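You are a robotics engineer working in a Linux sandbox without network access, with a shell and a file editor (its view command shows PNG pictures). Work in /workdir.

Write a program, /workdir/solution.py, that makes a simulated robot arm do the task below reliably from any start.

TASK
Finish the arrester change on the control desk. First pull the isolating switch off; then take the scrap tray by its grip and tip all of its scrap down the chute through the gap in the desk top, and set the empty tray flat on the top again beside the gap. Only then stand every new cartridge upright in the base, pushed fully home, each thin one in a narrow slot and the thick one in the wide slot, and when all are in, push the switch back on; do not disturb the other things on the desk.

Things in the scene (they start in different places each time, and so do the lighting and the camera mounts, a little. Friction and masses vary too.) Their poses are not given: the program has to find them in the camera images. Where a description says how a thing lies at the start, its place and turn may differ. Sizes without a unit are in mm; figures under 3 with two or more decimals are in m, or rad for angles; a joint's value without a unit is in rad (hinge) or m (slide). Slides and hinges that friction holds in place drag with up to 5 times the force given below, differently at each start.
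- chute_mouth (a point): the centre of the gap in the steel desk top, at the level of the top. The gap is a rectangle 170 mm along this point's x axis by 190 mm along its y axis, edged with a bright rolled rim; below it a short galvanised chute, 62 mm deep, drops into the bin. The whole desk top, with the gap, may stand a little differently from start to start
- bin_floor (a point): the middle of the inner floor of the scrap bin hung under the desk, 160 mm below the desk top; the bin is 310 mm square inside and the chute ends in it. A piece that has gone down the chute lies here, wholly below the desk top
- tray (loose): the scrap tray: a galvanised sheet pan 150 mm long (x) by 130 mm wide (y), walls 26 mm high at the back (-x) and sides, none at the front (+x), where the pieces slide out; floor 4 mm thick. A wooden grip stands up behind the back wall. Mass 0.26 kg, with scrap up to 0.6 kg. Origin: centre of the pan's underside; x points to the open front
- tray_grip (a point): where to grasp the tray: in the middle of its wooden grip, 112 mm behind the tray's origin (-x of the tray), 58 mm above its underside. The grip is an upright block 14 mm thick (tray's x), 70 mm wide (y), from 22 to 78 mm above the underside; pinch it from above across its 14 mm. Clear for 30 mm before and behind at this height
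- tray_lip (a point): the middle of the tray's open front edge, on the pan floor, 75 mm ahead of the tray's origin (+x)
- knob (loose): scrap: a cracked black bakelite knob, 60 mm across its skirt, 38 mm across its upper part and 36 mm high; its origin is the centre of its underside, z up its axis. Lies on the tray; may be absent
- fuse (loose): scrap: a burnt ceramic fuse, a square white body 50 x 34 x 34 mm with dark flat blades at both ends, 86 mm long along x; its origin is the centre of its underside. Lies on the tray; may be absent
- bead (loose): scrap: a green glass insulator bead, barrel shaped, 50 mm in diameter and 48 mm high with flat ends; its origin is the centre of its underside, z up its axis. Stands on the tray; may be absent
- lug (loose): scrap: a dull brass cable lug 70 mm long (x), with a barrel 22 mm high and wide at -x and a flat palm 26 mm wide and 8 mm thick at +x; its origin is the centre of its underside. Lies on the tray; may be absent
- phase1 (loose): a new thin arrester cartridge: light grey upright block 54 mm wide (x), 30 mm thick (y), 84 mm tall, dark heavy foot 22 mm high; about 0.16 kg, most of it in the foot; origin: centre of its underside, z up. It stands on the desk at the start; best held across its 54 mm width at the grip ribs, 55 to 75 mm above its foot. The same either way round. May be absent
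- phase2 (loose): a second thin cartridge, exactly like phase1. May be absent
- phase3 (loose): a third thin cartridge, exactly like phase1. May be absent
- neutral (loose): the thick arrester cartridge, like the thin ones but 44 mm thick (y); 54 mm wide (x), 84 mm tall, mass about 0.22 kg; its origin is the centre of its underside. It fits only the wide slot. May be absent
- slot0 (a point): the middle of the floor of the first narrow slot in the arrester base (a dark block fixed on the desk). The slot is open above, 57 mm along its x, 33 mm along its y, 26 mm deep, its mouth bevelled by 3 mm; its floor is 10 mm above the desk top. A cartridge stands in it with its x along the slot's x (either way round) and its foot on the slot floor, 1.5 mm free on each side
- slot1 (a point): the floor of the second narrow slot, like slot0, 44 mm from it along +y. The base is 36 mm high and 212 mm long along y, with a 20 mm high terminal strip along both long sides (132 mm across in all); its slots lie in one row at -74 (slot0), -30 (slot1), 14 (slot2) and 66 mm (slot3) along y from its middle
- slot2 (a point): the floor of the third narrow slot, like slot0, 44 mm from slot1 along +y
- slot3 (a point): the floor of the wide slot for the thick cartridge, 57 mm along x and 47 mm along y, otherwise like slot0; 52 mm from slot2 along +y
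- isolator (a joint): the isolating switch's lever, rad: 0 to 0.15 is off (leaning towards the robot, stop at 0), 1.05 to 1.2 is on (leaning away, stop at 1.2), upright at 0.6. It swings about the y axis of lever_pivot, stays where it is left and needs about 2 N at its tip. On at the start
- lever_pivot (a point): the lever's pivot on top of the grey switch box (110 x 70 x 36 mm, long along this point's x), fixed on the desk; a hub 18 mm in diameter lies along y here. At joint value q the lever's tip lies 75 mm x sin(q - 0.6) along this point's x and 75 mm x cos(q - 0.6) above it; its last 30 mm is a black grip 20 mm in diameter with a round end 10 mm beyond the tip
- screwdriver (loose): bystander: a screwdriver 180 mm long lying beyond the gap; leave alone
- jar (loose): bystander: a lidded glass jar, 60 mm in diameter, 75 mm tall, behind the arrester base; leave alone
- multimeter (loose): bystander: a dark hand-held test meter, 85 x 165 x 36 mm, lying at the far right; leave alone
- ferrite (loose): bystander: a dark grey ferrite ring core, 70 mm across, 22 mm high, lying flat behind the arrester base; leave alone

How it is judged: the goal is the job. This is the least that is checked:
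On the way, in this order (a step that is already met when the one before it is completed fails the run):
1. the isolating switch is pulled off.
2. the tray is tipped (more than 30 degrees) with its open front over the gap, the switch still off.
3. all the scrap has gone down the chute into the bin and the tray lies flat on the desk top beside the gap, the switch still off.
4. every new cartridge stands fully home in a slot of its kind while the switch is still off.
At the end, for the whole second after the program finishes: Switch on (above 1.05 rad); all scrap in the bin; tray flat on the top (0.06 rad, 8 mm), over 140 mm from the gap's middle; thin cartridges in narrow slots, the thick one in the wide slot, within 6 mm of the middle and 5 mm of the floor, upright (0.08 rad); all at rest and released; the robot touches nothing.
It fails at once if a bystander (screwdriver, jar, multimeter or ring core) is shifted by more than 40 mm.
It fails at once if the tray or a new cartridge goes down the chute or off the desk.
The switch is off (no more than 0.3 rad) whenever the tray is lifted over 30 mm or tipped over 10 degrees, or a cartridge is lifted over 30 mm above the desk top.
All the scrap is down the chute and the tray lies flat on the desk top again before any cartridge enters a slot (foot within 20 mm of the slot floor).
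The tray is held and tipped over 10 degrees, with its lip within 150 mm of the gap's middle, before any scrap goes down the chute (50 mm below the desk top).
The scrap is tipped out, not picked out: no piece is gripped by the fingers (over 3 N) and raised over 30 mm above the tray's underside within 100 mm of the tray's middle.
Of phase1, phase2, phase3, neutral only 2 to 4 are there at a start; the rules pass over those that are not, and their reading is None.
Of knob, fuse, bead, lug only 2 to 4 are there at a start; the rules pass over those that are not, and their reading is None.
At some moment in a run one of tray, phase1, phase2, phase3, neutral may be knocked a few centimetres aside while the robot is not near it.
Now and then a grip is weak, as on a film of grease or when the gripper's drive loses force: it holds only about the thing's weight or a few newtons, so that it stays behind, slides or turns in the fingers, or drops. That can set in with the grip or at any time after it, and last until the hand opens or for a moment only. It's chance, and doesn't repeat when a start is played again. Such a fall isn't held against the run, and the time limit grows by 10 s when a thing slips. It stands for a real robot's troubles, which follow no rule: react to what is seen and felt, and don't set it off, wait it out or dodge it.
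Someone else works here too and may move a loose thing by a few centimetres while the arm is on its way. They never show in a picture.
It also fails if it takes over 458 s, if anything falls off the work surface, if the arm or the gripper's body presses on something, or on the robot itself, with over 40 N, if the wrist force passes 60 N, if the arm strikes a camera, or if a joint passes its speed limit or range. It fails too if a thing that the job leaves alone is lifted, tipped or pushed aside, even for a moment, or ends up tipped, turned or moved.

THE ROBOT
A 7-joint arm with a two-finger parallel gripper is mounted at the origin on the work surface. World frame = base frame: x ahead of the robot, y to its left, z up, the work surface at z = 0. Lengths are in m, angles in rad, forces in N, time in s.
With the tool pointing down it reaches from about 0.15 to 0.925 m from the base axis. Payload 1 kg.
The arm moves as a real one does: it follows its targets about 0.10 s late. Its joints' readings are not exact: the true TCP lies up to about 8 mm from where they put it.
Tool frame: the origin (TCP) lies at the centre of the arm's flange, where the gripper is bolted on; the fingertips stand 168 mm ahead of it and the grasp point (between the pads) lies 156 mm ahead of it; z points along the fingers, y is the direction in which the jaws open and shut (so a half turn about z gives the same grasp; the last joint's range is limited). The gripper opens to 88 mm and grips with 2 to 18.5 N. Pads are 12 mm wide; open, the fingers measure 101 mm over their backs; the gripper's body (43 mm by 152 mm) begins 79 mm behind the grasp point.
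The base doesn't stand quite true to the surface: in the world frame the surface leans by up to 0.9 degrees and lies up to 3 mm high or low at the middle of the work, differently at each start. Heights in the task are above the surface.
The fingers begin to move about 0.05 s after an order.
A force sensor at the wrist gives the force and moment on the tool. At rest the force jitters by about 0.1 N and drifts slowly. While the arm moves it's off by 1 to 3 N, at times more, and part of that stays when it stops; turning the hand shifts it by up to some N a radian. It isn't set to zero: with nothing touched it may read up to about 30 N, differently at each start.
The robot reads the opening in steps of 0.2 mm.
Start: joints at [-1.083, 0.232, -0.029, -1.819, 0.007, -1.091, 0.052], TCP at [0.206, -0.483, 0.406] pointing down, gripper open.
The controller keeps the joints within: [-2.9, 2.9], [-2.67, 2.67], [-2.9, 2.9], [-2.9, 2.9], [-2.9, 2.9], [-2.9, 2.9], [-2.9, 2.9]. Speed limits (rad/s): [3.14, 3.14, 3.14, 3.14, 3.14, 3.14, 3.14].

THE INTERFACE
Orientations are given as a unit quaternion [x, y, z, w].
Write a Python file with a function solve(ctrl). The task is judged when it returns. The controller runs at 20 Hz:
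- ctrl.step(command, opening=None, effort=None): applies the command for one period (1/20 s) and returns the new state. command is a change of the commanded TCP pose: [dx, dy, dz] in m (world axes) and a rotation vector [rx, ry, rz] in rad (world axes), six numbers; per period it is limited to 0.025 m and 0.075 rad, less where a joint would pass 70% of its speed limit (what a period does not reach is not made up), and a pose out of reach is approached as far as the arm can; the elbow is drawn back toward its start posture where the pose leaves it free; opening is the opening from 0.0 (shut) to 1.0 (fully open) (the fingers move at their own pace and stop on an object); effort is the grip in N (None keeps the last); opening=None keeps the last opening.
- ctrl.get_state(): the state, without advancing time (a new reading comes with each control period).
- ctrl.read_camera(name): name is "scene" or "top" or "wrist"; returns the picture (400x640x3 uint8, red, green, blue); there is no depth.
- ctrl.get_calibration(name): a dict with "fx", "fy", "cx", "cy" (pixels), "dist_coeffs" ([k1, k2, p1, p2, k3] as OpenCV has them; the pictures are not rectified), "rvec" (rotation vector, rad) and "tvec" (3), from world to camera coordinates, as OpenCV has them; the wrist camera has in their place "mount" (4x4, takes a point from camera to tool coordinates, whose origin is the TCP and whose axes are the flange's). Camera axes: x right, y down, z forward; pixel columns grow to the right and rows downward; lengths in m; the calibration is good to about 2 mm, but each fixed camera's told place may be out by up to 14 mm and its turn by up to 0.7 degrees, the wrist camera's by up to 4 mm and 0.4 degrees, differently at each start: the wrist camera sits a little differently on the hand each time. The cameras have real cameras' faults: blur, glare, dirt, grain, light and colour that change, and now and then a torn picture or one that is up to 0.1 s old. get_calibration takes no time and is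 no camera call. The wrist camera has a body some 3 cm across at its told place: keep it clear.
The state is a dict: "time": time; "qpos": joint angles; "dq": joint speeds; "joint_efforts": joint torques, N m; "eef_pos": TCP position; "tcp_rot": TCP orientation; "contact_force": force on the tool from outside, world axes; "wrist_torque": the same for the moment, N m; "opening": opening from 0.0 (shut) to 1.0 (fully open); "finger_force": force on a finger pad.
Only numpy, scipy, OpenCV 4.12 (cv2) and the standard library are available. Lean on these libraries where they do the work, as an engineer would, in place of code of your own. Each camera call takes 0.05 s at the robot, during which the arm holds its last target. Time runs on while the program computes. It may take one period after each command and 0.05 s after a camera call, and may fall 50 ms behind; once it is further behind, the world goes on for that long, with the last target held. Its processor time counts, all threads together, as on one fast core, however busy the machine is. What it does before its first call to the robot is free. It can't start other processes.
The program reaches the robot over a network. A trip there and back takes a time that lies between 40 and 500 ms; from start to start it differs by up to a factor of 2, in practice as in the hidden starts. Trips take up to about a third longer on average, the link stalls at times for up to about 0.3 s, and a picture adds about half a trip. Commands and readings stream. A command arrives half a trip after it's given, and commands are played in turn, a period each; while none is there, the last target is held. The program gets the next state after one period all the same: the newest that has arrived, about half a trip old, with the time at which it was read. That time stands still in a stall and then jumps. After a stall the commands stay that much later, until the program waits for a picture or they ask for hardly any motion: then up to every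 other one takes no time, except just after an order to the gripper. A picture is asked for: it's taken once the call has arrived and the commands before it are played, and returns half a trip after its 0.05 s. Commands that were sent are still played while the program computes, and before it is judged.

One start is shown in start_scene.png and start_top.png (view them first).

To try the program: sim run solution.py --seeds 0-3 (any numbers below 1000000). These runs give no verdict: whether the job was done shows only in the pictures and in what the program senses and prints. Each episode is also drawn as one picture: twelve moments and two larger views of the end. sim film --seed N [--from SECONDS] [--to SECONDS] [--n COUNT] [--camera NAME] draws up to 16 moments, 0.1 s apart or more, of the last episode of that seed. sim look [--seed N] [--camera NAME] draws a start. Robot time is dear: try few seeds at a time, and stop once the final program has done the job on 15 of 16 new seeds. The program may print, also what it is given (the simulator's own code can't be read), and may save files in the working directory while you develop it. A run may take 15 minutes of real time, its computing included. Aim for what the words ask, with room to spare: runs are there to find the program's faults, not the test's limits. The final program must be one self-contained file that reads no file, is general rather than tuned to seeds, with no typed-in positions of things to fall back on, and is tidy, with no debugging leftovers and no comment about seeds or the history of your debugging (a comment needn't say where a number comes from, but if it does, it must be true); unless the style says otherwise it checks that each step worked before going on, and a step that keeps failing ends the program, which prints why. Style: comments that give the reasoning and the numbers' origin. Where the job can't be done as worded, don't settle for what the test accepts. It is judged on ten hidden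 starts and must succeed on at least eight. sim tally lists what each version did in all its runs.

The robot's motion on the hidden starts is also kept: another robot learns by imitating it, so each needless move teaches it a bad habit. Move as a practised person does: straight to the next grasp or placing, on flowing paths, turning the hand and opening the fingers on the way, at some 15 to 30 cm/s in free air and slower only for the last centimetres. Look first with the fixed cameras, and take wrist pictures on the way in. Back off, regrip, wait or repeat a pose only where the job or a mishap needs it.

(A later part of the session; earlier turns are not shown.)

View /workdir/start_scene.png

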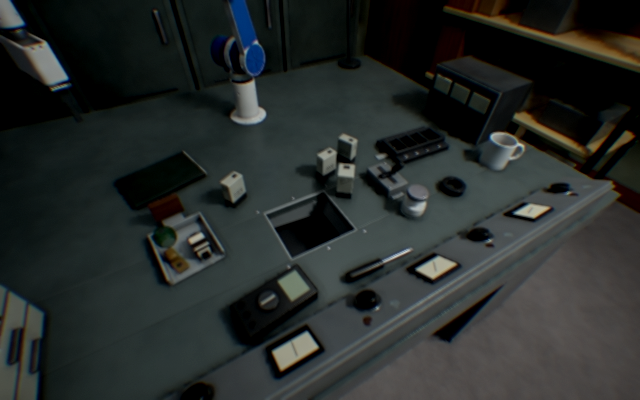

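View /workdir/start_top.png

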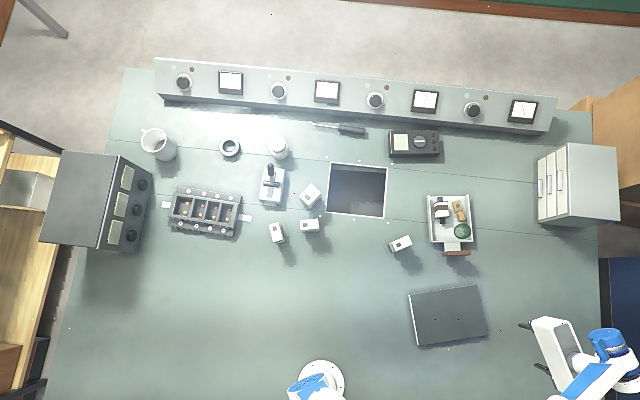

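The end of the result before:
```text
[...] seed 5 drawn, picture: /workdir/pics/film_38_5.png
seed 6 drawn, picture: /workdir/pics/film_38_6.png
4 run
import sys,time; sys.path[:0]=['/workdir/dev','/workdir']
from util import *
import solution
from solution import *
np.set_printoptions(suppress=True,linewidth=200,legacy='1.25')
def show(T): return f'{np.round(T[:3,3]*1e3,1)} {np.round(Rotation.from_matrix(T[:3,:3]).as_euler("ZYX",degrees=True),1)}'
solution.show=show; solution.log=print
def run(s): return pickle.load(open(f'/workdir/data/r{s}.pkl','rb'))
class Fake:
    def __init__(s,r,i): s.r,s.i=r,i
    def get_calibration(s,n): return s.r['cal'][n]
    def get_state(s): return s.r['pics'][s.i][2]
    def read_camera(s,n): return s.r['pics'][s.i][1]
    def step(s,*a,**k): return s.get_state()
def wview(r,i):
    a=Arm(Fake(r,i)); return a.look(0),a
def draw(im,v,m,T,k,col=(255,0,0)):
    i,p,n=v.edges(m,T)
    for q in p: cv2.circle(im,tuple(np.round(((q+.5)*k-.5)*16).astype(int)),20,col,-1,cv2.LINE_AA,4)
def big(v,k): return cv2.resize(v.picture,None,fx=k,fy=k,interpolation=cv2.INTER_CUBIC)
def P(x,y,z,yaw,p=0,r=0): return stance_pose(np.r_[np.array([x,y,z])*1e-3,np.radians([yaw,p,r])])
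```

```bash
cd /workdir/dev; python3 ins.py 0 10; python3 ins.py 4 10 18; python3 ins.py 5 10 14 18 22; python3 ins.py 6 10 14 18 22
```

```bash
cd /workdir/dev; cat > peak.py <<'E'
from off import *
for s in sys.argv[1:]:
    r=run(s); f0=r['steps'][0][3]['contact_force']
    F=np.array([np.linalg.norm(x[3]['contact_force']-f0) for x in r['steps']]); t=np.array([x[3]['time'] for x in r['steps']])
    from scipy.signal import find_peaks
    pk,_=find_peaks(F,height=10,distance=20)
    print(s,'f0',f0.round(1),[(round(t[i],1),(r['steps'][i][3]['contact_force']-f0).round(0)) for i in pk])
E
python3 peak.py 5 6 4
```

```text
-- 10 [' 28.4 #10 held 0.84 [ -1.4   0.4 -62.1] [90.  -0.1  0.9] 53.7', ' 28.4 #10 base 0.84 [549.9 396.9  11.7] [3.7 0.  0.2] [ 2.4 -1.6  2.9]']
28.36 [-2.2  2.7 46.4] [0. 0. 0.] [0. 0. 0.] 18.5
29.34 [-1.  -1.  30.6] [-0.2  0.4  0.3] [2. 1. 1.] 14.0
29.47 [-1.1 -1.2 26. ] [-0.8  0.3  5.4] [-6.  9. -0.] 14.0
29.57 [-0.2  0.1 25.5] [-2.5  0.5 10.8] [-5. 41. -2.] 14.0
29.68 [ 0.3  2.7 24.2] [-3.8  2.  14.7] [19. 68. -4.] 14.0
29.80 [ 0.5  6.8 21.5] [-5.3  4.8 18.1] [ 64. 101.  -6.] 14.0
29.90 [ 0.6 10.  18.2] [-5.7  6.3 17.8] [ 94. 122.  -7.] 14.0
30.43 [ 0.6 15.4  8.4] [-3.5  7.8 16.7] [127.  74.  -9.] 14.0
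-- 10 [' 27.4 #10 held 0.84 [  0.4   0.6 -60.9] [90.1  0.1  0.8] 53.7', ' 27.4 #10 base 0.79 [415.  321.3   6.9] [ 8.9 -0.1 -0. ] [-2.5 -2.4  2.3]']
27.43 [ 2.5  1.8 48.2] [0. 0. 0.] [0. 0. 0.] 18.5
28.41 [-1.  -1.  32.7] [-0.2 -0.1  0.9] [-3.  1.  2.] 14.0
28.51 [-1.3 -1.2 28.2] [-0.7 -0.3 -0.3] [-2.  0. -0.] 14.0
28.60 [-0.9 -0.2 26.5] [-3.3 -0.1 13.2] [-17.  73.  -3.] 14.0
28.70 [ 0.8  2.5 25.3] [-3.2  1.4 16.4] [22. 66. -2.] 14.0
28.83 [ 1.8  6.5 22.8] [-5.5  3.9 21.1] [ 67. 111.   0.] 14.0
29.48 [ 2.  15.8  8. ] [-6.1 10.1 20.4] [177. 128.  -2.] 14.0
-- 18 [' 49.7 #18 held 0.85 [ -0.9   0.6 -61.2] [90.  -0.   0.8] 53.7', ' 49.7 #18 base 0.77 [414.2 321.4   6.4] [ 8.9 -0.   0. ] [-0.5 -0.1 -0. ]']
49.73 [-0.5 -1.2 50.2] [0. 0. 0.] [0. 0. 0.] 18.5
50.67 [-1.4 -1.5 32.5] [-0.  -0.6 -0.3] [-3.  1.  1.] 14.0
50.78 [-0.9 -1.  28.4] [-0.2 -0.4 -0. ] [-2.  2. -0.] 14.0
50.92 [-1.1 -1.1 23.7] [-0.1  0.3 -0. ] [-1. -0. -0.] 14.0
51.05 [-1.1 -1.1 19.4] [ 0.2 -0.3  0.3] [-2.  1.  0.] 14.0
51.16 [-1.1 -1.1 15.3] [ 0.  -0.1  0.5] [-2. -0. -0.] 14.0
51.27 [-1.1 -1.1 10.4] [-0.6  0.5  0. ] [-0. -0. -1.] 14.0
51.37 [-1.1 -1.   6. ] [-1.5  1.  11.3] [ 5. 55. -4.] 14.0
51.99 [2.3 0.6 5. ] [-6.9 -3.3 32. ] [-53. 160.   2.] 14.1
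-- 10 [' 31.2 #10 held 0.94 [ -0.7   0.6 -62. ] [-90.1   0.   -0.1] 53.7', ' 31.2 #10 base 0.94 [496.6 430.6   9.2] [-1.6 -0.1  0.1] [ 1.7 -1.1  7.8]']
31.23 [-2.2  0.2 42.6] [0. 0. 0.] [0. 0. 0.] 18.5
32.14 [-0.6 -0.2 32.2] [ 0.3 -0.5 -0.1] [-2.  1.  1.] 14.0
32.27 [-1.1 -0.7 26.3] [ 0.4  0.6 -0.3] [-1. -2.  0.] 14.0
32.39 [-1.1 -0.6 22.5] [ 0.2  0.2 -0.3] [-0.  0. -1.] 14.0
32.49 [-1.1 -0.6 19.3] [0.2 0.2 0.4] [-2.  2.  0.] 14.0
32.60 [-1.1 -0.7 15.1] [0.2 0.2 0.3] [-2.  0.  0.] 14.0
32.70 [-1.2 -0.8 10.7] [-0.   0.2 -0.1] [-0. -1.  0.] 14.0
32.86 [-1.3 -0.8  4.1] [ 0.6 -0.1 -0.7] [-3. -1.  2.] 14.0
33.38 [-0.7 -0.5  0.5] [-0.7 -0.7  7.4] [-14.  11.  -1.] 14.0
-- 14 [' 39.9 #14 held 0.86 [ -0.6   0.1 -62.2] [90.   0.1  0.1] 54.0', ' 39.9 #14 base 0.98 [496.6 430.5   9.3] [-1.6 -0.1  0.1] [ 0.  -0.1  0.2]']
39.88 [ 0.  -0.4 48.8] [0. 0. 0.] [0. 0. 0.] 18.4
40.83 [-1.3 -0.9 32. ] [-0.1 -0.4  0.6] [-3.  1. -2.] 13.9
40.92 [-1.3 -0.9 27.9] [-0.2 -0.4  0.4] [-3.  3. -2.] 13.9
41.02 [-1.2 -0.8 24.5] [ 0.1 -0.8 -0. ] [-4.  0. -0.] 13.9
41.12 [-1.1 -0.8 21.3] [-0.3 -0.1  0.7] [-3.  1. -2.] 13.9
41.25 [-1.1 -0.7 16.5] [ 0.2 -0.1 -0.4] [-0. -1. -1.] 13.9
41.37 [-1.2 -0.8 11.5] [-0.5 -0.7  0.6] [-4.  1. -1.] 13.9
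41.48 [-1.3 -0.9  6.9] [ 0.1  0.3 -0.3] [-2. -0. -1.] 13.9
41.58 [-1.3 -0.9  3.2] [ 0.3 -0.9 -0.2] [-0. -1. -2.] 13.9
42.09 [-0.7 -0.5 -0.7] [-0.8 -0.8  4.9] [-10.  29.   1.] 13.9
-- 18 [' 49.4 #18 held 0.81 [  0.3   0.5 -60.9] [90.1 -0.1 -0. ] 53.7', ' 49.4 #18 base 0.8 [496.5 433.4  10.7] [-1.6  0.   0.1] [-0.1  2.9  1.4]']
49.36 [ 0.9 -3.7 49.3] [0. 0. 0.] [0. 0. 0.] 18.5
50.31 [-1.4 -1.5 31.4] [-0.3  0.4 -0.4] [ 2. -1.  2.] 14.0
50.42 [-1.4 -1.6 26.4] [ 0.4 -0.2  0.2] [ 3. -4.  2.] 14.0
50.52 [-1.2 -1.6 23.1] [-0.2  0.2 -0.1] [ 1. -1.  2.] 14.0
50.63 [-1.1 -1.5 19.5] [-0.4  0.5  0.2] [ 3. -2.  3.] 14.0
50.73 [-1.2 -1.5 15.7] [ 0.2 -0.1  0.1] [ 1. -3.  2.] 14.0
50.83 [-1.2 -1.4 11.5] [1.  0.1 0.2] [ 3. -2.  1.] 14.0
50.93 [-1.3 -1.3  6.4] [ 0.1  0.6 -0. ] [ 9. -2.  2.] 14.0
51.48 [ 0.5 -0.7  1. ] [-1.5 -1.1  9.1] [-7. 34.  4.] 14.0
-- 22 [' 60.0 #22 held 0.91 [  0.1   0.6 -62.3] [90.  -0.1  0.3] 53.7', ' 60.0 #22 base 0.88 [497.9 431.1   9.7] [-1.7 -0.1  0. ] [ 1.4 -2.4 -1. ]']
59.95 [-2.   2.3 50.5] [0. 0. 0.] [0. 0. 0.] 18.5
60.90 [-1.  -0.8 32.1] [-0.1 -0.9 -0.2] [-3. -2.  2.] 14.0
61.02 [-1.2 -1.  27.4] [-0.7 -0.5  0.1] [-3.  1.  2.] 14.0
61.11 [-1.1 -0.6 25. ] [-0.7 -0.4  0. ] [-2. -2.  2.] 14.0
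61.21 [-1.1 -0.6 21.9] [-0.2 -0.5  0.2] [-3. -1.  2.] 14.0
61.33 [-1.1 -0.7 17.8] [ 0.4 -0.2 -0.1] [-2. -1.  1.] 14.0
61.45 [-1.1 -0.7 12.5] [-0.4 -0.2 -0.3] [-3.  0.  2.] 14.0
61.57 [-1.2 -0.8  7. ] [ 0.4 -0.3  0.2] [-1. -1.  1.] 14.0
62.15 [-1.6 -1.2 -1.3] [-0.  -0.5  1.2] [-4. -3.  2.] 14.0
-- 10 [' 29.4 #10 held 0.79 [  1.2   0.4 -60.7] [-90.   -0.   -0.7] 53.7', ' 29.4 #10 base 0.76 [547.1 383.7   9.4] [5.3 0.  0.1] [6.8 1.5 4.6]']
29.36 [-7.7 -2.5 46.4] [0. 0. 0.] [0. 0. 0.] 18.5
30.27 [-1.9 -1.2 32.8] [ 0.4 -0.3  0.6] [-1. -1. -0.] 14.0
30.38 [-0.8 -0.5 28.7] [-0.5 -0.9  0.1] [-0. -0.  1.] 14.0
30.47 [-0.5 -0.2 25.9] [-0.2 -0.1  0.7] [ 2. -1. -0.] 14.0
30.57 [-0.9 -0.6 22.3] [-0.5 -0.2 -0. ] [-1.  1.  0.] 14.0
30.70 [-1.  -0.8 18.5] [-0.2  0.3 -0.3] [-0.  0.  0.] 14.0
30.83 [-1.2 -0.9 12.9] [ 0.3 -0.  -0.1] [ 1. -1. -1.] 14.0
30.98 [-1.4 -1.   6. ] [ 0.1 -0.5 -0.1] [ 1.  0. -1.] 14.0
31.60 [ 0.2 -0.3  1.7] [-1.9 -1.5 10.5] [-15.  64.   5.] 14.0
-- 14 [' 39.6 #14 held 0.86 [  1.4  -0.2 -62.3] [90.   0.  -0.4] 53.7', ' 39.6 #14 base 0.67 [546.6 381.5  10.2] [5.3 0.  0. ] [-0.5 -2.2  0.8]']
39.58 [ 0.5  3.6 48.3] [0. 0. 0.] [0. 0. 0.] 18.5
40.62 [-1.2 -0.5 32.5] [0.7 0.7 0.3] [-0. -1.  2.] 14.0
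40.73 [-1.4 -0.8 27.6] [ 0.1 -0.3  0. ] [ 1. -1.  1.] 14.0
40.83 [-1.3 -0.7 24.3] [ 0.3 -0.3  4.7] [-8. 15.  4.] 14.0
40.97 [-1.  -0.4 20. ] [ 1.  -0.1  0.2] [ 1. -8.  1.] 14.0
41.07 [-1.  -0.8 16. ] [ 0.9  0.2 -0.4] [ 2. -8.  1.] 14.0
41.17 [-1.1 -0.8 11.6] [ 1.2 -0.1 -0. ] [  2. -11.   1.] 14.0
41.27 [-1.1 -0.8  6.6] [1.3 0.4 0.3] [  3. -15.   2.] 14.0
41.90 [-1.1 -0.9 -1.4] [2.  0.1 2.2] [  6. -38.   1.] 14.0
-- 18 [' 49.8 #18 held 0.84 [ -1.4   0.6 -61.4] [-90.   -0.   -0.7] 53.7', ' 49.8 #18 base 0.69 [545.7 381.2   9.5] [ 5.4 -0.   0. ] [-0.9 -0.4 -0.7]']
49.77 [ 0.4 -1.1 50.7] [0. 0. 0.] [0. 0. 0.] 18.5
50.67 [-1.5 -1.2 31.3] [-0.4 -0.  -0.3] [-2. -0. -0.] 14.0
50.76 [-1.5 -1.  27.4] [0.  0.3 0. ] [ 1. -0.  1.] 14.0
50.86 [-0.4 -0.4 25.6] [-0.6 -0.3  5.7] [-6. 35.  1.] 14.0
50.97 [ 0.   0.  24.2] [-3.2 -1.  16.9] [-29. 131.   3.] 14.2
51.09 [ 0.1 -0.5 16.9] [2.8 1.1 0.7] [  8. -58.  -2.] 13.9
51.19 [ 0.1 -1.  13.4] [2.5 0.9 0.3] [ 12. -49.  -1.] 13.9
51.29 [ 0.1 -0.9  9.3] [2.7 0.5 0.1] [ 12. -60.  -3.] 13.9
52.00 [-0.1 -0.8 -0.6] [2.9 0.3 7.1] [  4. -73.  -2.] 13.8
-- 22 [' 59.5 #22 held 0.88 [ -1.    0.5 -61.3] [-90.   -0.1  -0.7] 53.7', ' 59.5 #22 base 0.69 [546.  381.    9.2] [ 5.5 -0.   0. ] [ 0.3 -0.2 -0.3]']
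59.55 [-1.2 -0.7 50.4] [0. 0. 0.] [0. 0. 0.] 18.5
60.58 [-1.7  0.2 32.8] [-0.3 -0.1 -0.3] [-2.  1. -2.] 14.0
60.69 [-1.6 -0.4 27.8] [-0.1 -0.   0.1] [-0. -1. -0.] 14.0
60.80 [-0.4 -0.7 25. ] [ 0.3 -0.1  0.6] [-3. -6. -1.] 14.0
60.90 [-0.9 -1.7 21. ] [-0.1  0.2  0.1] [ 5.  1. -1.] 14.0
61.03 [-0.9 -1.5 16.2] [ 0.1 -0.4  0.2] [-1. -2. -2.] 14.0
61.14 [-1.  -1.3 11.5] [ 0.2 -0.   0.3] [-2. -1. -1.] 14.0
61.24 [-1.1 -1.1  6.8] [-0.2 -0.5  0.1] [-1. -5. -2.] 14.0
61.86 [-0.8 -0.6  0.6] [-1.8 -0.5  8.8] [-22.  53.  -1.] 14.0
```

```text
5 f0 [ 1.  -6.4 -1.4] [(8.6, array([12.,  1., -2.])), (67.7, array([-28.,  -6.,  22.]))]
6 f0 [-2.8  7.4  0.9] [(7.8, array([ 9., -2., -8.])), (51.0, array([-5., -3., 15.])), (67.2, array([-20.,  -0.,  21.]))]
4 f0 [-6.6 -0.5 -2.1] [(7.8, array([14., -2., -4.])), (29.9, array([-4., 11., 19.])), (34.9, array([ -3., -13.,  24.])), (41.9, array([-3., -1., 22.])), (52.0, array([-5., -3., 31.])), (57.5, array([-15.,   5.,  15.]))]
```

```bash
cd /workdir; python3 dev/plot.py 5 65.5 68.5 2; python3 dev/plot.py 5 6.8 9.3 2; python3 dev/plot.py 4 56 58.3 2
```

```bash
cd /workdir; python3 dev/plot.py 4 26.2 28.5 1;  python3 dev/plot.py 6 48.6 50.8 1
```

```text
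65.52 [598.9 228.  145.7] [ 4.6 -0.3  0.1] F [ 0.  -1.   0.3] M [-5.6 -3.5 34.5] op 50.1 ff 0.0 
65.61 [599.2 227.7 139.4] [ 4.6 -0.3  0.1] F [-0.9 -0.6  1.5] M [-5.6 -3.2 34.9] op 50.1 ff 0.0 
65.72 [599.6 227.6 124.3] [ 4.8 -0.2  0. ] F [-0.3 -1.7  0.4] M [-4.1 -4.2 34.5] op 50.1 ff 0.0 ORDER 0.00
65.83 [598.9 227.3 110.1] [ 5. -0. -0.] F [-0.1 -0.8 -0.1] M [-4.5 -3.1 34.9] op 50.1 ff 0.0 
65.93 [598.8 227.2 103.1] [ 5.  0. -0.] F [-0.2 -0.6  0.4] M [-4.2 -2.4 35.3] op 50.1 ff 0.0 
66.02 [599.2 227.3 101.4] [ 5. -0. -0.] F [-0.4 -0.9  0.3] M [-2.7 -2.3 34.9] op 50.1 ff 0.0 
66.12 [599.5 227.4 100.8] [ 5.  -0.1 -0. ] F [-0.3 -0.7  0.6] M [-3.2 -2.  33.8] op 43.8 ff 0.0 
66.22 [599.4 227.4 100.4] [ 5. -0. -0.] F [-0.4 -0.8  0.5] M [-3.8 -0.7 35. ] op 26.7 ff 0.0 
66.31 [599.4 227.3 100.5] [ 5. -0. -0.] F [ 0.3 -0.8 -0.9] M [ -0.3 -13.6  35.9] op 19.5 ff 18.5 
66.42 [599.4 227.3 100.5] [ 5. -0. -0.] F [-0.2 -0.9 -1.9] M [-2.4 -4.  35. ] op 19.5 ff 18.5 
66.52 [599.4 227.3 100.7] [ 5.   0.2 -0. ] F [-0.2 -0.4 -9.4] M [  2.5 -10.5  36. ] op 19.5 ff 18.5 
66.62 [603.1 227.6 103. ] [ 5.   0.5 -0.1] F [-3.6 -1.5 -7.1] M [-9.4 63.3 38.7] op 19.5 ff 18.5 
66.72 [612.1 228.3 107.7] [ 5.   0.4 -0.1] F [-5.3 -2.4 -3.9] M [-21.5 105.9  40. ] op 19.5 ff 18.6 
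66.82 [621.3 229.1 111.1] [ 5.   0.3 -0.1] F [-6.9 -1.8 -2.2] M [-22.  128.8  41.9] op 19.5 ff 18.6 
66.91 [630.2 229.8 113. ] [ 5.   0.3 -0.1] F [-7.6 -2.7 -1.3] M [-22.6 138.1  40.9] op 19.5 ff 18.5 
67.03 [642.7 230.9 113.7] [ 5.   0.3 -0.1] F [-7.7 -2.8 -0.3] M [-20.6 143.5  41.9] op 19.7 ff 18.5 
67.12 [651.9 231.7 112.8] [ 4.9  0.3 -0.1] F [-9.  -2.4 -0.9] M [-20.3 145.1  39.3] op 19.7 ff 18.5 
67.22 [661.5 232.6 110.6] [ 4.9  0.3 -0.1] F [-8.3 -1.9 -0.2] M [-20.8 148.2  38.3] op 19.7 ff 18.5 
67.33 [670.3 233.4 107.2] [ 4.9  0.3 -0.1] F [-7.8 -2.8  0.7] M [-20.9 152.9  36.1] op 19.5 ff 18.5 
67.42 [677.3 234.1 103.5] [ 4.9  0.3 -0. ] F [-8.5 -2.5  1. ] M [-18.4 153.8  34.4] op 19.5 ff 18.5 
67.51 [678.8 234.3 102.4] [ 4.9  0.7 -0.1] F [-20.1  -4.1  12.9] M [-57.  364.2  32.6] op 19.5 ff 18.7 ORDER 0.57
67.63 [679.  234.3 102.3] [ 5.   1.  -0.2] F [-27.6  -5.8  22.2] M [-85.6 501.7  29.9] op 19.5 ff 18.8 
68.24 [690.6 235.3  99.6] [ 4.9 -0.3  0. ] F [-0.3 -1.1  0. ] M [-6.1 -2.3 35.7] op 49.8 ff 0.0 
68.34 [689.9 235.1  98.7] [ 4.9 -0.2  0. ] F [ 0.1 -1.   0.3] M [-4.5 -2.2 35.7] op 50.1 ff 0.0 
68.44 [689.5 234.9  98.4] [ 4.9 -0.2  0. ] F [-0.3 -1.   0.3] M [-4.8 -0.8 35.2] op 50.1 ff 0.0 
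68.49 [689.4 234.9  98.2] [ 4.9 -0.2  0. ] F [-0.6 -0.8  0.3] M [-4.  -1.5 37.5] op 50.1 ff 0.0 
6.81 [676.5 233.7 111.5] [ 4.4 -0.  -0. ] F [-0.5 -0.7  0.3] M [-3.8 -4.5 34.4] op 50.1 ff 0.0 
6.92 [676.5 233.7 105.3] [ 4.4 -0.  -0. ] F [-0.3 -0.7 -0.4] M [-4.8 -5.3 34.1] op 50.1 ff 0.0 
7.05 [676.4 233.7 104. ] [ 4.4 -0.  -0. ] F [-0.2 -0.9  0. ] M [-4.4 -4.  34.1] op 49.2 ff 0.0 
7.12 [676.  233.5 103.9] [ 4.4 -0.  -0. ] F [-0.4 -1.   0. ] M [-3.2 -4.4 33.3] op 41.2 ff 0.0 
7.25 [676.3 233.8 104.4] [ 4.4 -0.1  0. ] F [-0.3 -1.3  0.1] M [-9.4 -4.9 33.9] op 19.7 ff 18.4 
7.34 [676.3 233.8 104.4] [ 4.4 -0.1 -0. ] F [-0.6 -0.9 -0.2] M [-0.  -0.4 33.3] op 19.7 ff 18.5 
7.44 [676.3 233.8 104.4] [ 4.4 -0.1  0. ] F [ 0.9 -1.  -0.4] M [  1.9 -24.4  34.8] op 19.7 ff 18.5 
7.56 [674.1 233.6 105.6] [ 4.3 -0.3  0.1] F [ 6.3  0.8 -5.2] M [  22.2 -133.4   21.3] op 19.7 ff 18.5 
7.62 [669.9 233.3 107.5] [ 4.3 -0.4  0.1] F [ 6.2  0.  -5.7] M [  25.8 -131.9   26.7] op 19.7 ff 18.5 
7.73 [660.6 232.4 110.7] [ 4.3 -0.4  0.1] F [ 6.8  0.7 -5.7] M [  25.4 -132.9   27.9] op 19.7 ff 18.5 
7.84 [650.3 231.5 112.7] [ 4.3 -0.5  0.1] F [ 6.6 -0.3 -5.8] M [  24.3 -142.5   27.1] op 19.7 ff 18.5 
7.95 [640.2 230.6 113.2] [ 4.3 -0.5  0.1] F [ 7.7  0.6 -6.2] M [  28.9 -149.7   27.9] op 19.7 ff 18.5 
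8.05 [632.3 230.  112.5] [ 4.3 -0.6  0.1] F [ 9.2  0.6 -5.6] M [  26.6 -164.8   28.8] op 19.7 ff 18.5 
8.10 [628.1 229.6 111.8] [ 4.3 -0.7  0.1] F [ 8.5  0.5 -5.3] M [  28.6 -169.4   29.2] op 19.7 ff 18.5 
8.25 [615.6 228.6 108.1] [ 4.3 -0.8  0.1] F [ 9.9  1.3 -4.2] M [  28.1 -187.    30.3] op 19.7 ff 18.5 
8.35 [608.7 228.  105. ] [ 4.3 -0.9  0.1] F [10.4  0.5 -3.8] M [  25.3 -196.5   31.5] op 19.7 ff 18.4 
8.44 [604.5 227.7 102.5] [ 4.3 -0.9  0.1] F [10.2  0.5 -3.8] M [  25.2 -197.6   32.1] op 19.5 ff 18.4 ORDER 0.57
8.55 [602.7 227.6 101.4] [ 4.3 -1.   0.1] F [11.2  0.4 -1.5] M [  20.5 -210.3   33.6] op 19.5 ff 18.4 
9.22 [592.8 227.5  97.7] [ 4.4 -0.1 -0. ] F [ 0.  -0.8  0.2] M [-4. -5. 33.] op 49.8 ff 0.0 
9.28 [592.8 227.6  97.7] [ 4.4 -0.1 -0. ] F [ 0.  -0.7  0.2] M [-3.5 -5.7 34.1] op 50.1 ff 0.0 
9.28 [592.8 227.6  97.7] [ 4.4 -0.1 -0. ] F [ 0.  -0.7  0.2] M [-3.5 -5.7 34.1] op 50.1 ff 0.0 
56.08 [656.2  95.5 108.1] [165.   -0.1  -0. ] F [1.  1.9 0.5] M [ 62.3 -12.5   0.4] op 22.1 ff 2.7 
56.20 [656.5  96.7 108.1] [165.1  -0.   -0.1] F [ 1.9  2.6 -0.7] M [ 28.3 -13.4  -8.1] op 19.5 ff 18.5 
56.28 [656.5  96.8 108.1] [165.1  -0.1  -0.1] F [ 1.1  3.2 -1.5] M [36.9 -2.6 -8.8] op 19.5 ff 18.5 
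56.30 [656.5  96.8 108.1] [165.1  -0.1  -0.1] F [ 0.7  3.4 -1.8] M [39.3  2.8 -7.9] op 19.5 ff 18.5 
56.48 [658.   96.5 108.9] [165.2  -1.    0.2] F [-9.7  3.9  0.9] M [ 57.2 190.  -14.1] op 19.5 ff 18.5 
56.59 [664.9  94.7 112.5] [165.3  -1.2   0.3] F [-13.9   2.7   6.7] M [ 41.3 268.9  -5.4] op 19.5 ff 18.5 
56.67 [671.5  92.9 115.2] [165.2  -0.9   0.2] F [-10.8   2.5   4.3] M [ 37.6 221.4  -2.7] op 19.5 ff 18.5 
56.78 [677.1  91.4 116.8] [165.3  -0.9   0.2] F [-11.4   3.1   6.3] M [ 42.  228.7  -4. ] op 19.5 ff 18.5 
56.89 [688.6  88.4 118.6] [165.3  -0.7   0.2] F [-10.    2.4   6.7] M [ 32.8 198.6  -3.1] op 19.5 ff 18.5 
56.98 [697.6  86.  118.7] [165.2  -0.6   0.2] F [-9.  3.  6.] M [ 38.8 180.8  -2.5] op 19.5 ff 18.5 
57.08 [707.8  83.3 117.5] [165.2  -0.5   0.1] F [-8.5  3.2  5.7] M [ 46.9 166.7  -2.6] op 19.5 ff 18.5 
57.18 [718.1  80.5 114.6] [165.1  -0.4   0.1] F [-7.3  3.4  5.9] M [ 54.6 155.7  -3.9] op 19.5 ff 18.5 
57.29 [727.   78.1 110.6] [165.1  -0.4   0.1] F [-6.7  3.5  5.9] M [ 57.6 149.8  -3. ] op 19.5 ff 18.5 
57.34 [730.3  77.3 108.7] [165.1  -0.4   0.1] F [-6.7  3.8  5.8] M [ 56.5 147.4  -2.8] op 19.5 ff 18.5 ORDER 0.57
57.39 [733.   76.5 107. ] [165.1  -0.4   0.1] F [-6.3  3.8  5.2] M [ 55.9 145.4  -2.7] op 19.5 ff 18.5 
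57.48 [734.5  76.2 106. ] [165.1  -0.7   0.2] F [-15.    4.9  14.7] M [ 73.7 302.3  -3.1] op 19.5 ff 18.5 
58.17 [741.   72.3 103.1] [165.  -0.   0.] F [ 0.7  1.3 -0. ] M [ 3.4  0.6 -3.3] op 49.8 ff 0.0
```

```text
26.27 [431.9 155.9 124.7] [71.5 -0.2 -0.1] F [ 1.6  0.3 -1.7] M [  9.5  -4.3 -11.5] op 53.7 ff 18.5 
26.32 [431.  164.9 125.5] [72.9 -0.1 -0.1] F [ 0.4 -0.5 -1.6] M [ -2.6  -2.5 -11.7] op 53.7 ff 18.5 
26.37 [429.9 175.8 126. ] [74.6 -0.1 -0.1] F [ 0.3  0.7 -2.4] M [ -1.2  -2.4 -10.7] op 53.7 ff 18.5 
26.42 [428.8 188.5 126.5] [76.5 -0.1 -0.1] F [ 1.1 -0.3 -1.3] M [  1.   -3.4 -10.5] op 53.7 ff 18.5 
26.44 [428.3 195.2 126.7] [77.5 -0.1 -0.1] F [ 0.8 -0.1 -0.9] M [  2.6  -1.9 -10.9] op 53.7 ff 18.5 
26.49 [427.1 208.8 127. ] [79.5 -0.1 -0.1] F [-0.2  0.6 -1.8] M [  4.8  -3.8 -11.3] op 53.7 ff 18.5 
26.57 [425.1 231.3 127.1] [82.8 -0.1 -0.1] F [ 2.6 -0.2 -1.5] M [  4.1  -1.9 -10.3] op 53.7 ff 18.5 
26.62 [423.8 244.8 127.1] [84.8 -0.1 -0.1] F [ 2.4  0.4 -0.9] M [  3.4  -1.3 -10.5] op 53.7 ff 18.5 
26.67 [422.7 256.  127.1] [86.4 -0.1 -0.1] F [ 2.6  1.2 -2.3] M [ 4.3 -2.3 -9.9] op 53.7 ff 18.5 
26.72 [421.5 269.4 127.1] [88.4 -0.1 -0.1] F [ 2.7 -0.  -0.9] M [  3.1  -1.7 -10.1] op 53.7 ff 18.5 
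26.76 [420.5 280.5 127.1] [90.1 -0.1 -0.1] F [ 2.5  0.1 -2.6] M [ 4.7 -1.9 -9.9] op 53.7 ff 18.5 
26.81 [419.3 293.7 127.1] [92.  -0.1 -0.1] F [ 2.   0.2 -2.1] M [  5.9  -1.4 -10.3] op 53.7 ff 18.5 
26.85 [418.4 304.2 127.1] [93.5 -0.1 -0.1] F [ 1.6  1.3 -1.6] M [  7.4  -1.7 -10.9] op 53.7 ff 18.5 
26.90 [417.4 315.4 127. ] [95.2 -0.1 -0.1] F [ 0.5  1.3 -0.4] M [ 9.1 -2.  -9.1] op 53.7 ff 18.5 
27.54 [415.5 337.2 126. ] [98.4 -0.  -0. ] F [ 1.7  0.7 -1.2] M [ 4.  -3.2 -9. ] op 53.7 ff 18.5 ORDER 0.00
27.59 [415.5 337.2 126. ] [98.4 -0.   0. ] F [ 1.7  0.7 -1.1] M [  4.   -2.8 -10.5] op 53.7 ff 18.5 
27.64 [415.5 337.2 125.9] [98.5 -0.   0. ] F [ 1.6  0.7 -1.3] M [ 4.6 -2.7 -8.9] op 53.7 ff 18.5 
27.69 [415.5 337.2 125.9] [98.5 -0.   0. ] F [ 1.6  0.7 -1.2] M [ 4.3 -1.7 -9.1] op 53.7 ff 18.5 
27.71 [415.5 337.2 125.9] [98.5 -0.   0. ] F [ 1.9  0.5 -1.4] M [ 3.6 -3.7 -9.8] op 53.7 ff 18.5 
27.76 [415.5 337.3 125.9] [98.5 -0.   0. ] F [ 1.5  0.5 -1.4] M [ 3.1 -2.7 -9.4] op 53.7 ff 18.5 
27.86 [415.4 337.4 125.9] [98.5 -0.   0. ] F [ 1.8  0.7 -1.3] M [ 4.3 -3.4 -9.5] op 53.7 ff 14.0 
27.91 [415.4 337.4 125.9] [98.5 -0.   0. ] F [ 1.6  0.9 -1.3] M [ 4.8 -2.2 -9.7] op 53.7 ff 14.0 
27.96 [415.4 337.3 125.9] [98.5 -0.   0. ] F [ 1.5  0.6 -1.2] M [  3.3  -2.9 -10.1] op 53.7 ff 14.0 
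28.01 [415.4 337.3 125.8] [98.5 -0.   0. ] F [ 1.6  0.6 -1.3] M [ 3.  -2.2 -9.6] op 53.7 ff 14.0 
28.05 [415.4 337.4 125.6] [98.5 -0.1 -0. ] F [ 1.4  0.7 -1.7] M [ 3.3 -2.2 -9.4] op 53.7 ff 14.0 
28.10 [415.7 337.5 125.3] [98.5 -0.2 -0.1] F [ 1.5  0.8 -1.2] M [ 2.  -0.6 -8.4] op 53.7 ff 14.0 
28.17 [416.  337.5 124. ] [98.6 -0.4 -0.2] F [ 1.5  1.1 -1.6] M [ 5.3 -3.9 -9.6] op 53.7 ff 14.0 
28.22 [415.4 336.6 121.9] [98.6 -0.5 -0.2] F [ 1.5  1.1 -1.4] M [ 4.5 -2.3 -9.5] op 53.7 ff 14.0 
28.27 [414.6 335.5 119.1] [98.7 -0.6 -0.1] F [ 2.   0.8 -1.3] M [ 4.  -3.1 -9.6] op 53.7 ff 14.0 
28.32 [413.7 334.2 115.9] [98.7 -0.7 -0.1] F [ 1.7 -0.5 -1. ] M [ 2.2 -2.8 -9.8] op 53.7 ff 14.0 
28.32 [413.7 334.2 115.9] [98.7 -0.7 -0.1] F [ 1.7 -0.5 -1. ] M [ 2.2 -2.8 -9.8] op 53.7 ff 14.0 
28.36 [413.1 333.4 113.3] [98.7 -0.7 -0. ] F [ 1.6 -0.2 -1.3] M [  1.5  -2.3 -10.3] op 53.7 ff 14.0 
28.41 [412.7 332.8 110.5] [98.8 -0.8  0. ] F [ 1.8  0.8 -0.6] M [ 2.3 -1.7 -8. ] op 53.7 ff 14.0 
48.62 [535.1 270.7 187.1] [115.4  -0.1  -0.1] F [ 0.1 -1.1 -3.3] M [-6.4 -4.5 38.5] op 53.7 ff 18.5 
48.65 [536.3 277.5 187.4] [113.7  -0.1  -0.1] F [-0.8 -0.7 -2.6] M [-7.  -4.1 37.6] op 53.7 ff 18.5 
48.70 [538.6 291.  188. ] [110.4  -0.1  -0.1] F [-2.  -1.6 -1.3] M [-6.2 -3.1 36.3] op 53.7 ff 18.5 
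48.80 [543.4 316.9 188.6] [104.1  -0.1  -0.1] F [-0.3 -0.1 -3.1] M [-3.7 -4.2 35.1] op 53.7 ff 18.5 
48.85 [545.5 328.4 187.7] [101.4  -0.1  -0.2] F [-2.4 -1.5 -2.6] M [-2.8 -3.9 33.1] op 53.7 ff 18.5 
48.88 [546.7 335.1 186.4] [99.9 -0.2 -0.2] F [-1.6 -1.6 -1.7] M [-1.3 -2.7 32.8] op 53.7 ff 18.5 
48.93 [547.9 342.9 183. ] [98.1 -0.2 -0.2] F [-1.1 -1.9 -1.5] M [-1.8 -0.9 31.3] op 53.7 ff 18.5 
49.02 [549.2 350.8 172. ] [96.2 -0.2 -0.2] F [-1.1 -1.1 -1.3] M [-5.2  0.6 31.4] op 53.7 ff 18.5 
49.80 [549.4 351.7 131.6] [95.3 -0.  -0. ] F [-1.4 -1.7 -1.6] M [-7.7 -1.9 31.7] op 53.7 ff 18.5 ORDER 0.00
49.84 [549.4 351.7 131.6] [95.3 -0.  -0. ] F [-1.1 -1.8 -1.7] M [-7.9 -1.3 30.4] op 53.7 ff 18.5 
49.89 [549.4 351.8 131.6] [95.3 -0.  -0. ] F [-1.4 -1.7 -1.9] M [-8.1 -1.7 30.4] op 53.7 ff 18.5 
49.97 [549.4 351.8 131.5] [95.3 -0.  -0. ] F [-1.3 -1.6 -1.8] M [-8.2 -1.8 30.9] op 53.7 ff 18.5 
50.02 [549.4 351.8 131.5] [95.3 -0.  -0. ] F [-1.3 -1.7 -1.7] M [-8.6 -2.1 30.7] op 53.7 ff 18.5 
50.04 [549.4 351.8 131.5] [95.3 -0.  -0. ] F [-1.2 -1.9 -1.7] M [-7.4 -1.8 30.2] op 53.7 ff 18.5 
50.08 [549.3 351.8 131.5] [95.3 -0.  -0. ] F [-1.2 -1.7 -1.7] M [-8.  -1.8 30.6] op 53.7 ff 18.5 
50.12 [549.3 351.8 131.5] [95.3 -0.  -0. ] F [-1.1 -1.7 -1.8] M [-7.  -1.5 29.9] op 53.7 ff 14.0 
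50.20 [549.3 351.8 131.4] [95.3 -0.  -0. ] F [-1.3 -1.5 -1.6] M [-7.8 -2.5 31.2] op 53.7 ff 14.0 
50.25 [549.4 351.9 131.3] [95.3 -0.1 -0. ] F [-1.2 -1.5 -1.7] M [-7.8 -1.7 30.9] op 53.7 ff 14.0 
50.31 [549.3 351.9 130.7] [95.3 -0.1 -0. ] F [-1.1 -1.7 -1.6] M [-6.3 -2.5 31.5] op 53.7 ff 14.0 
50.36 [549.4 351.8 129.9] [95.3 -0.2 -0.1] F [-0.9 -1.6 -1.6] M [-7.  -1.2 31.7] op 53.7 ff 14.0 
50.39 [549.3 351.8 128.8] [95.3 -0.3 -0.1] F [-1.3 -1.5 -1.7] M [-7.7 -3.8 33.9] op 53.7 ff 14.0 
50.40 [549.3 351.8 128.4] [95.3 -0.3 -0.1] F [-1.2 -1.2 -1.3] M [-7.7 -3.5 31.1] op 53.7 ff 14.0 
50.45 [549.  351.6 125.9] [95.4 -0.4 -0.1] F [-1.3 -1.9 -1. ] M [-8.9 -2.9 32.2] op 53.7 ff 14.0 
50.50 [548.6 351.4 122.8] [95.4 -0.5 -0.1] F [-0.7 -1.2 -1.4] M [-7.4 -3.4 31. ] op 53.7 ff 14.0 
50.62 [547.9 350.8 115. ] [95.4 -0.7  0. ] F [-1.3 -2.2 -1.5] M [-9.4 -1.3 31.5] op 53.7 ff 14.0 
50.62 [547.8 350.8 114.5] [95.4 -0.7  0. ] F [-1.6 -2.  -1.7] M [-9.4 -2.1 31. ] op 53.7 ff 14.0 
50.67 [547.7 350.7 112.2] [95.4 -0.7  0. ] F [-1.7 -1.9 -1.9] M [-10.2  -2.5  30.9] op 53.7 ff 14.0 
50.72 [547.7 350.7 109.9] [95.4 -0.7  0. ] F [-1.1 -2.  -1. ] M [-9.2 -2.9 31.3] op 53.7 ff 14.0 
50.76 [547.7 350.8 108.3] [95.4 -0.8  0. ] F [-1.3 -1.6 -1.6] M [-7.6 -2.5 32.2] op 53.7 ff 14.0
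```

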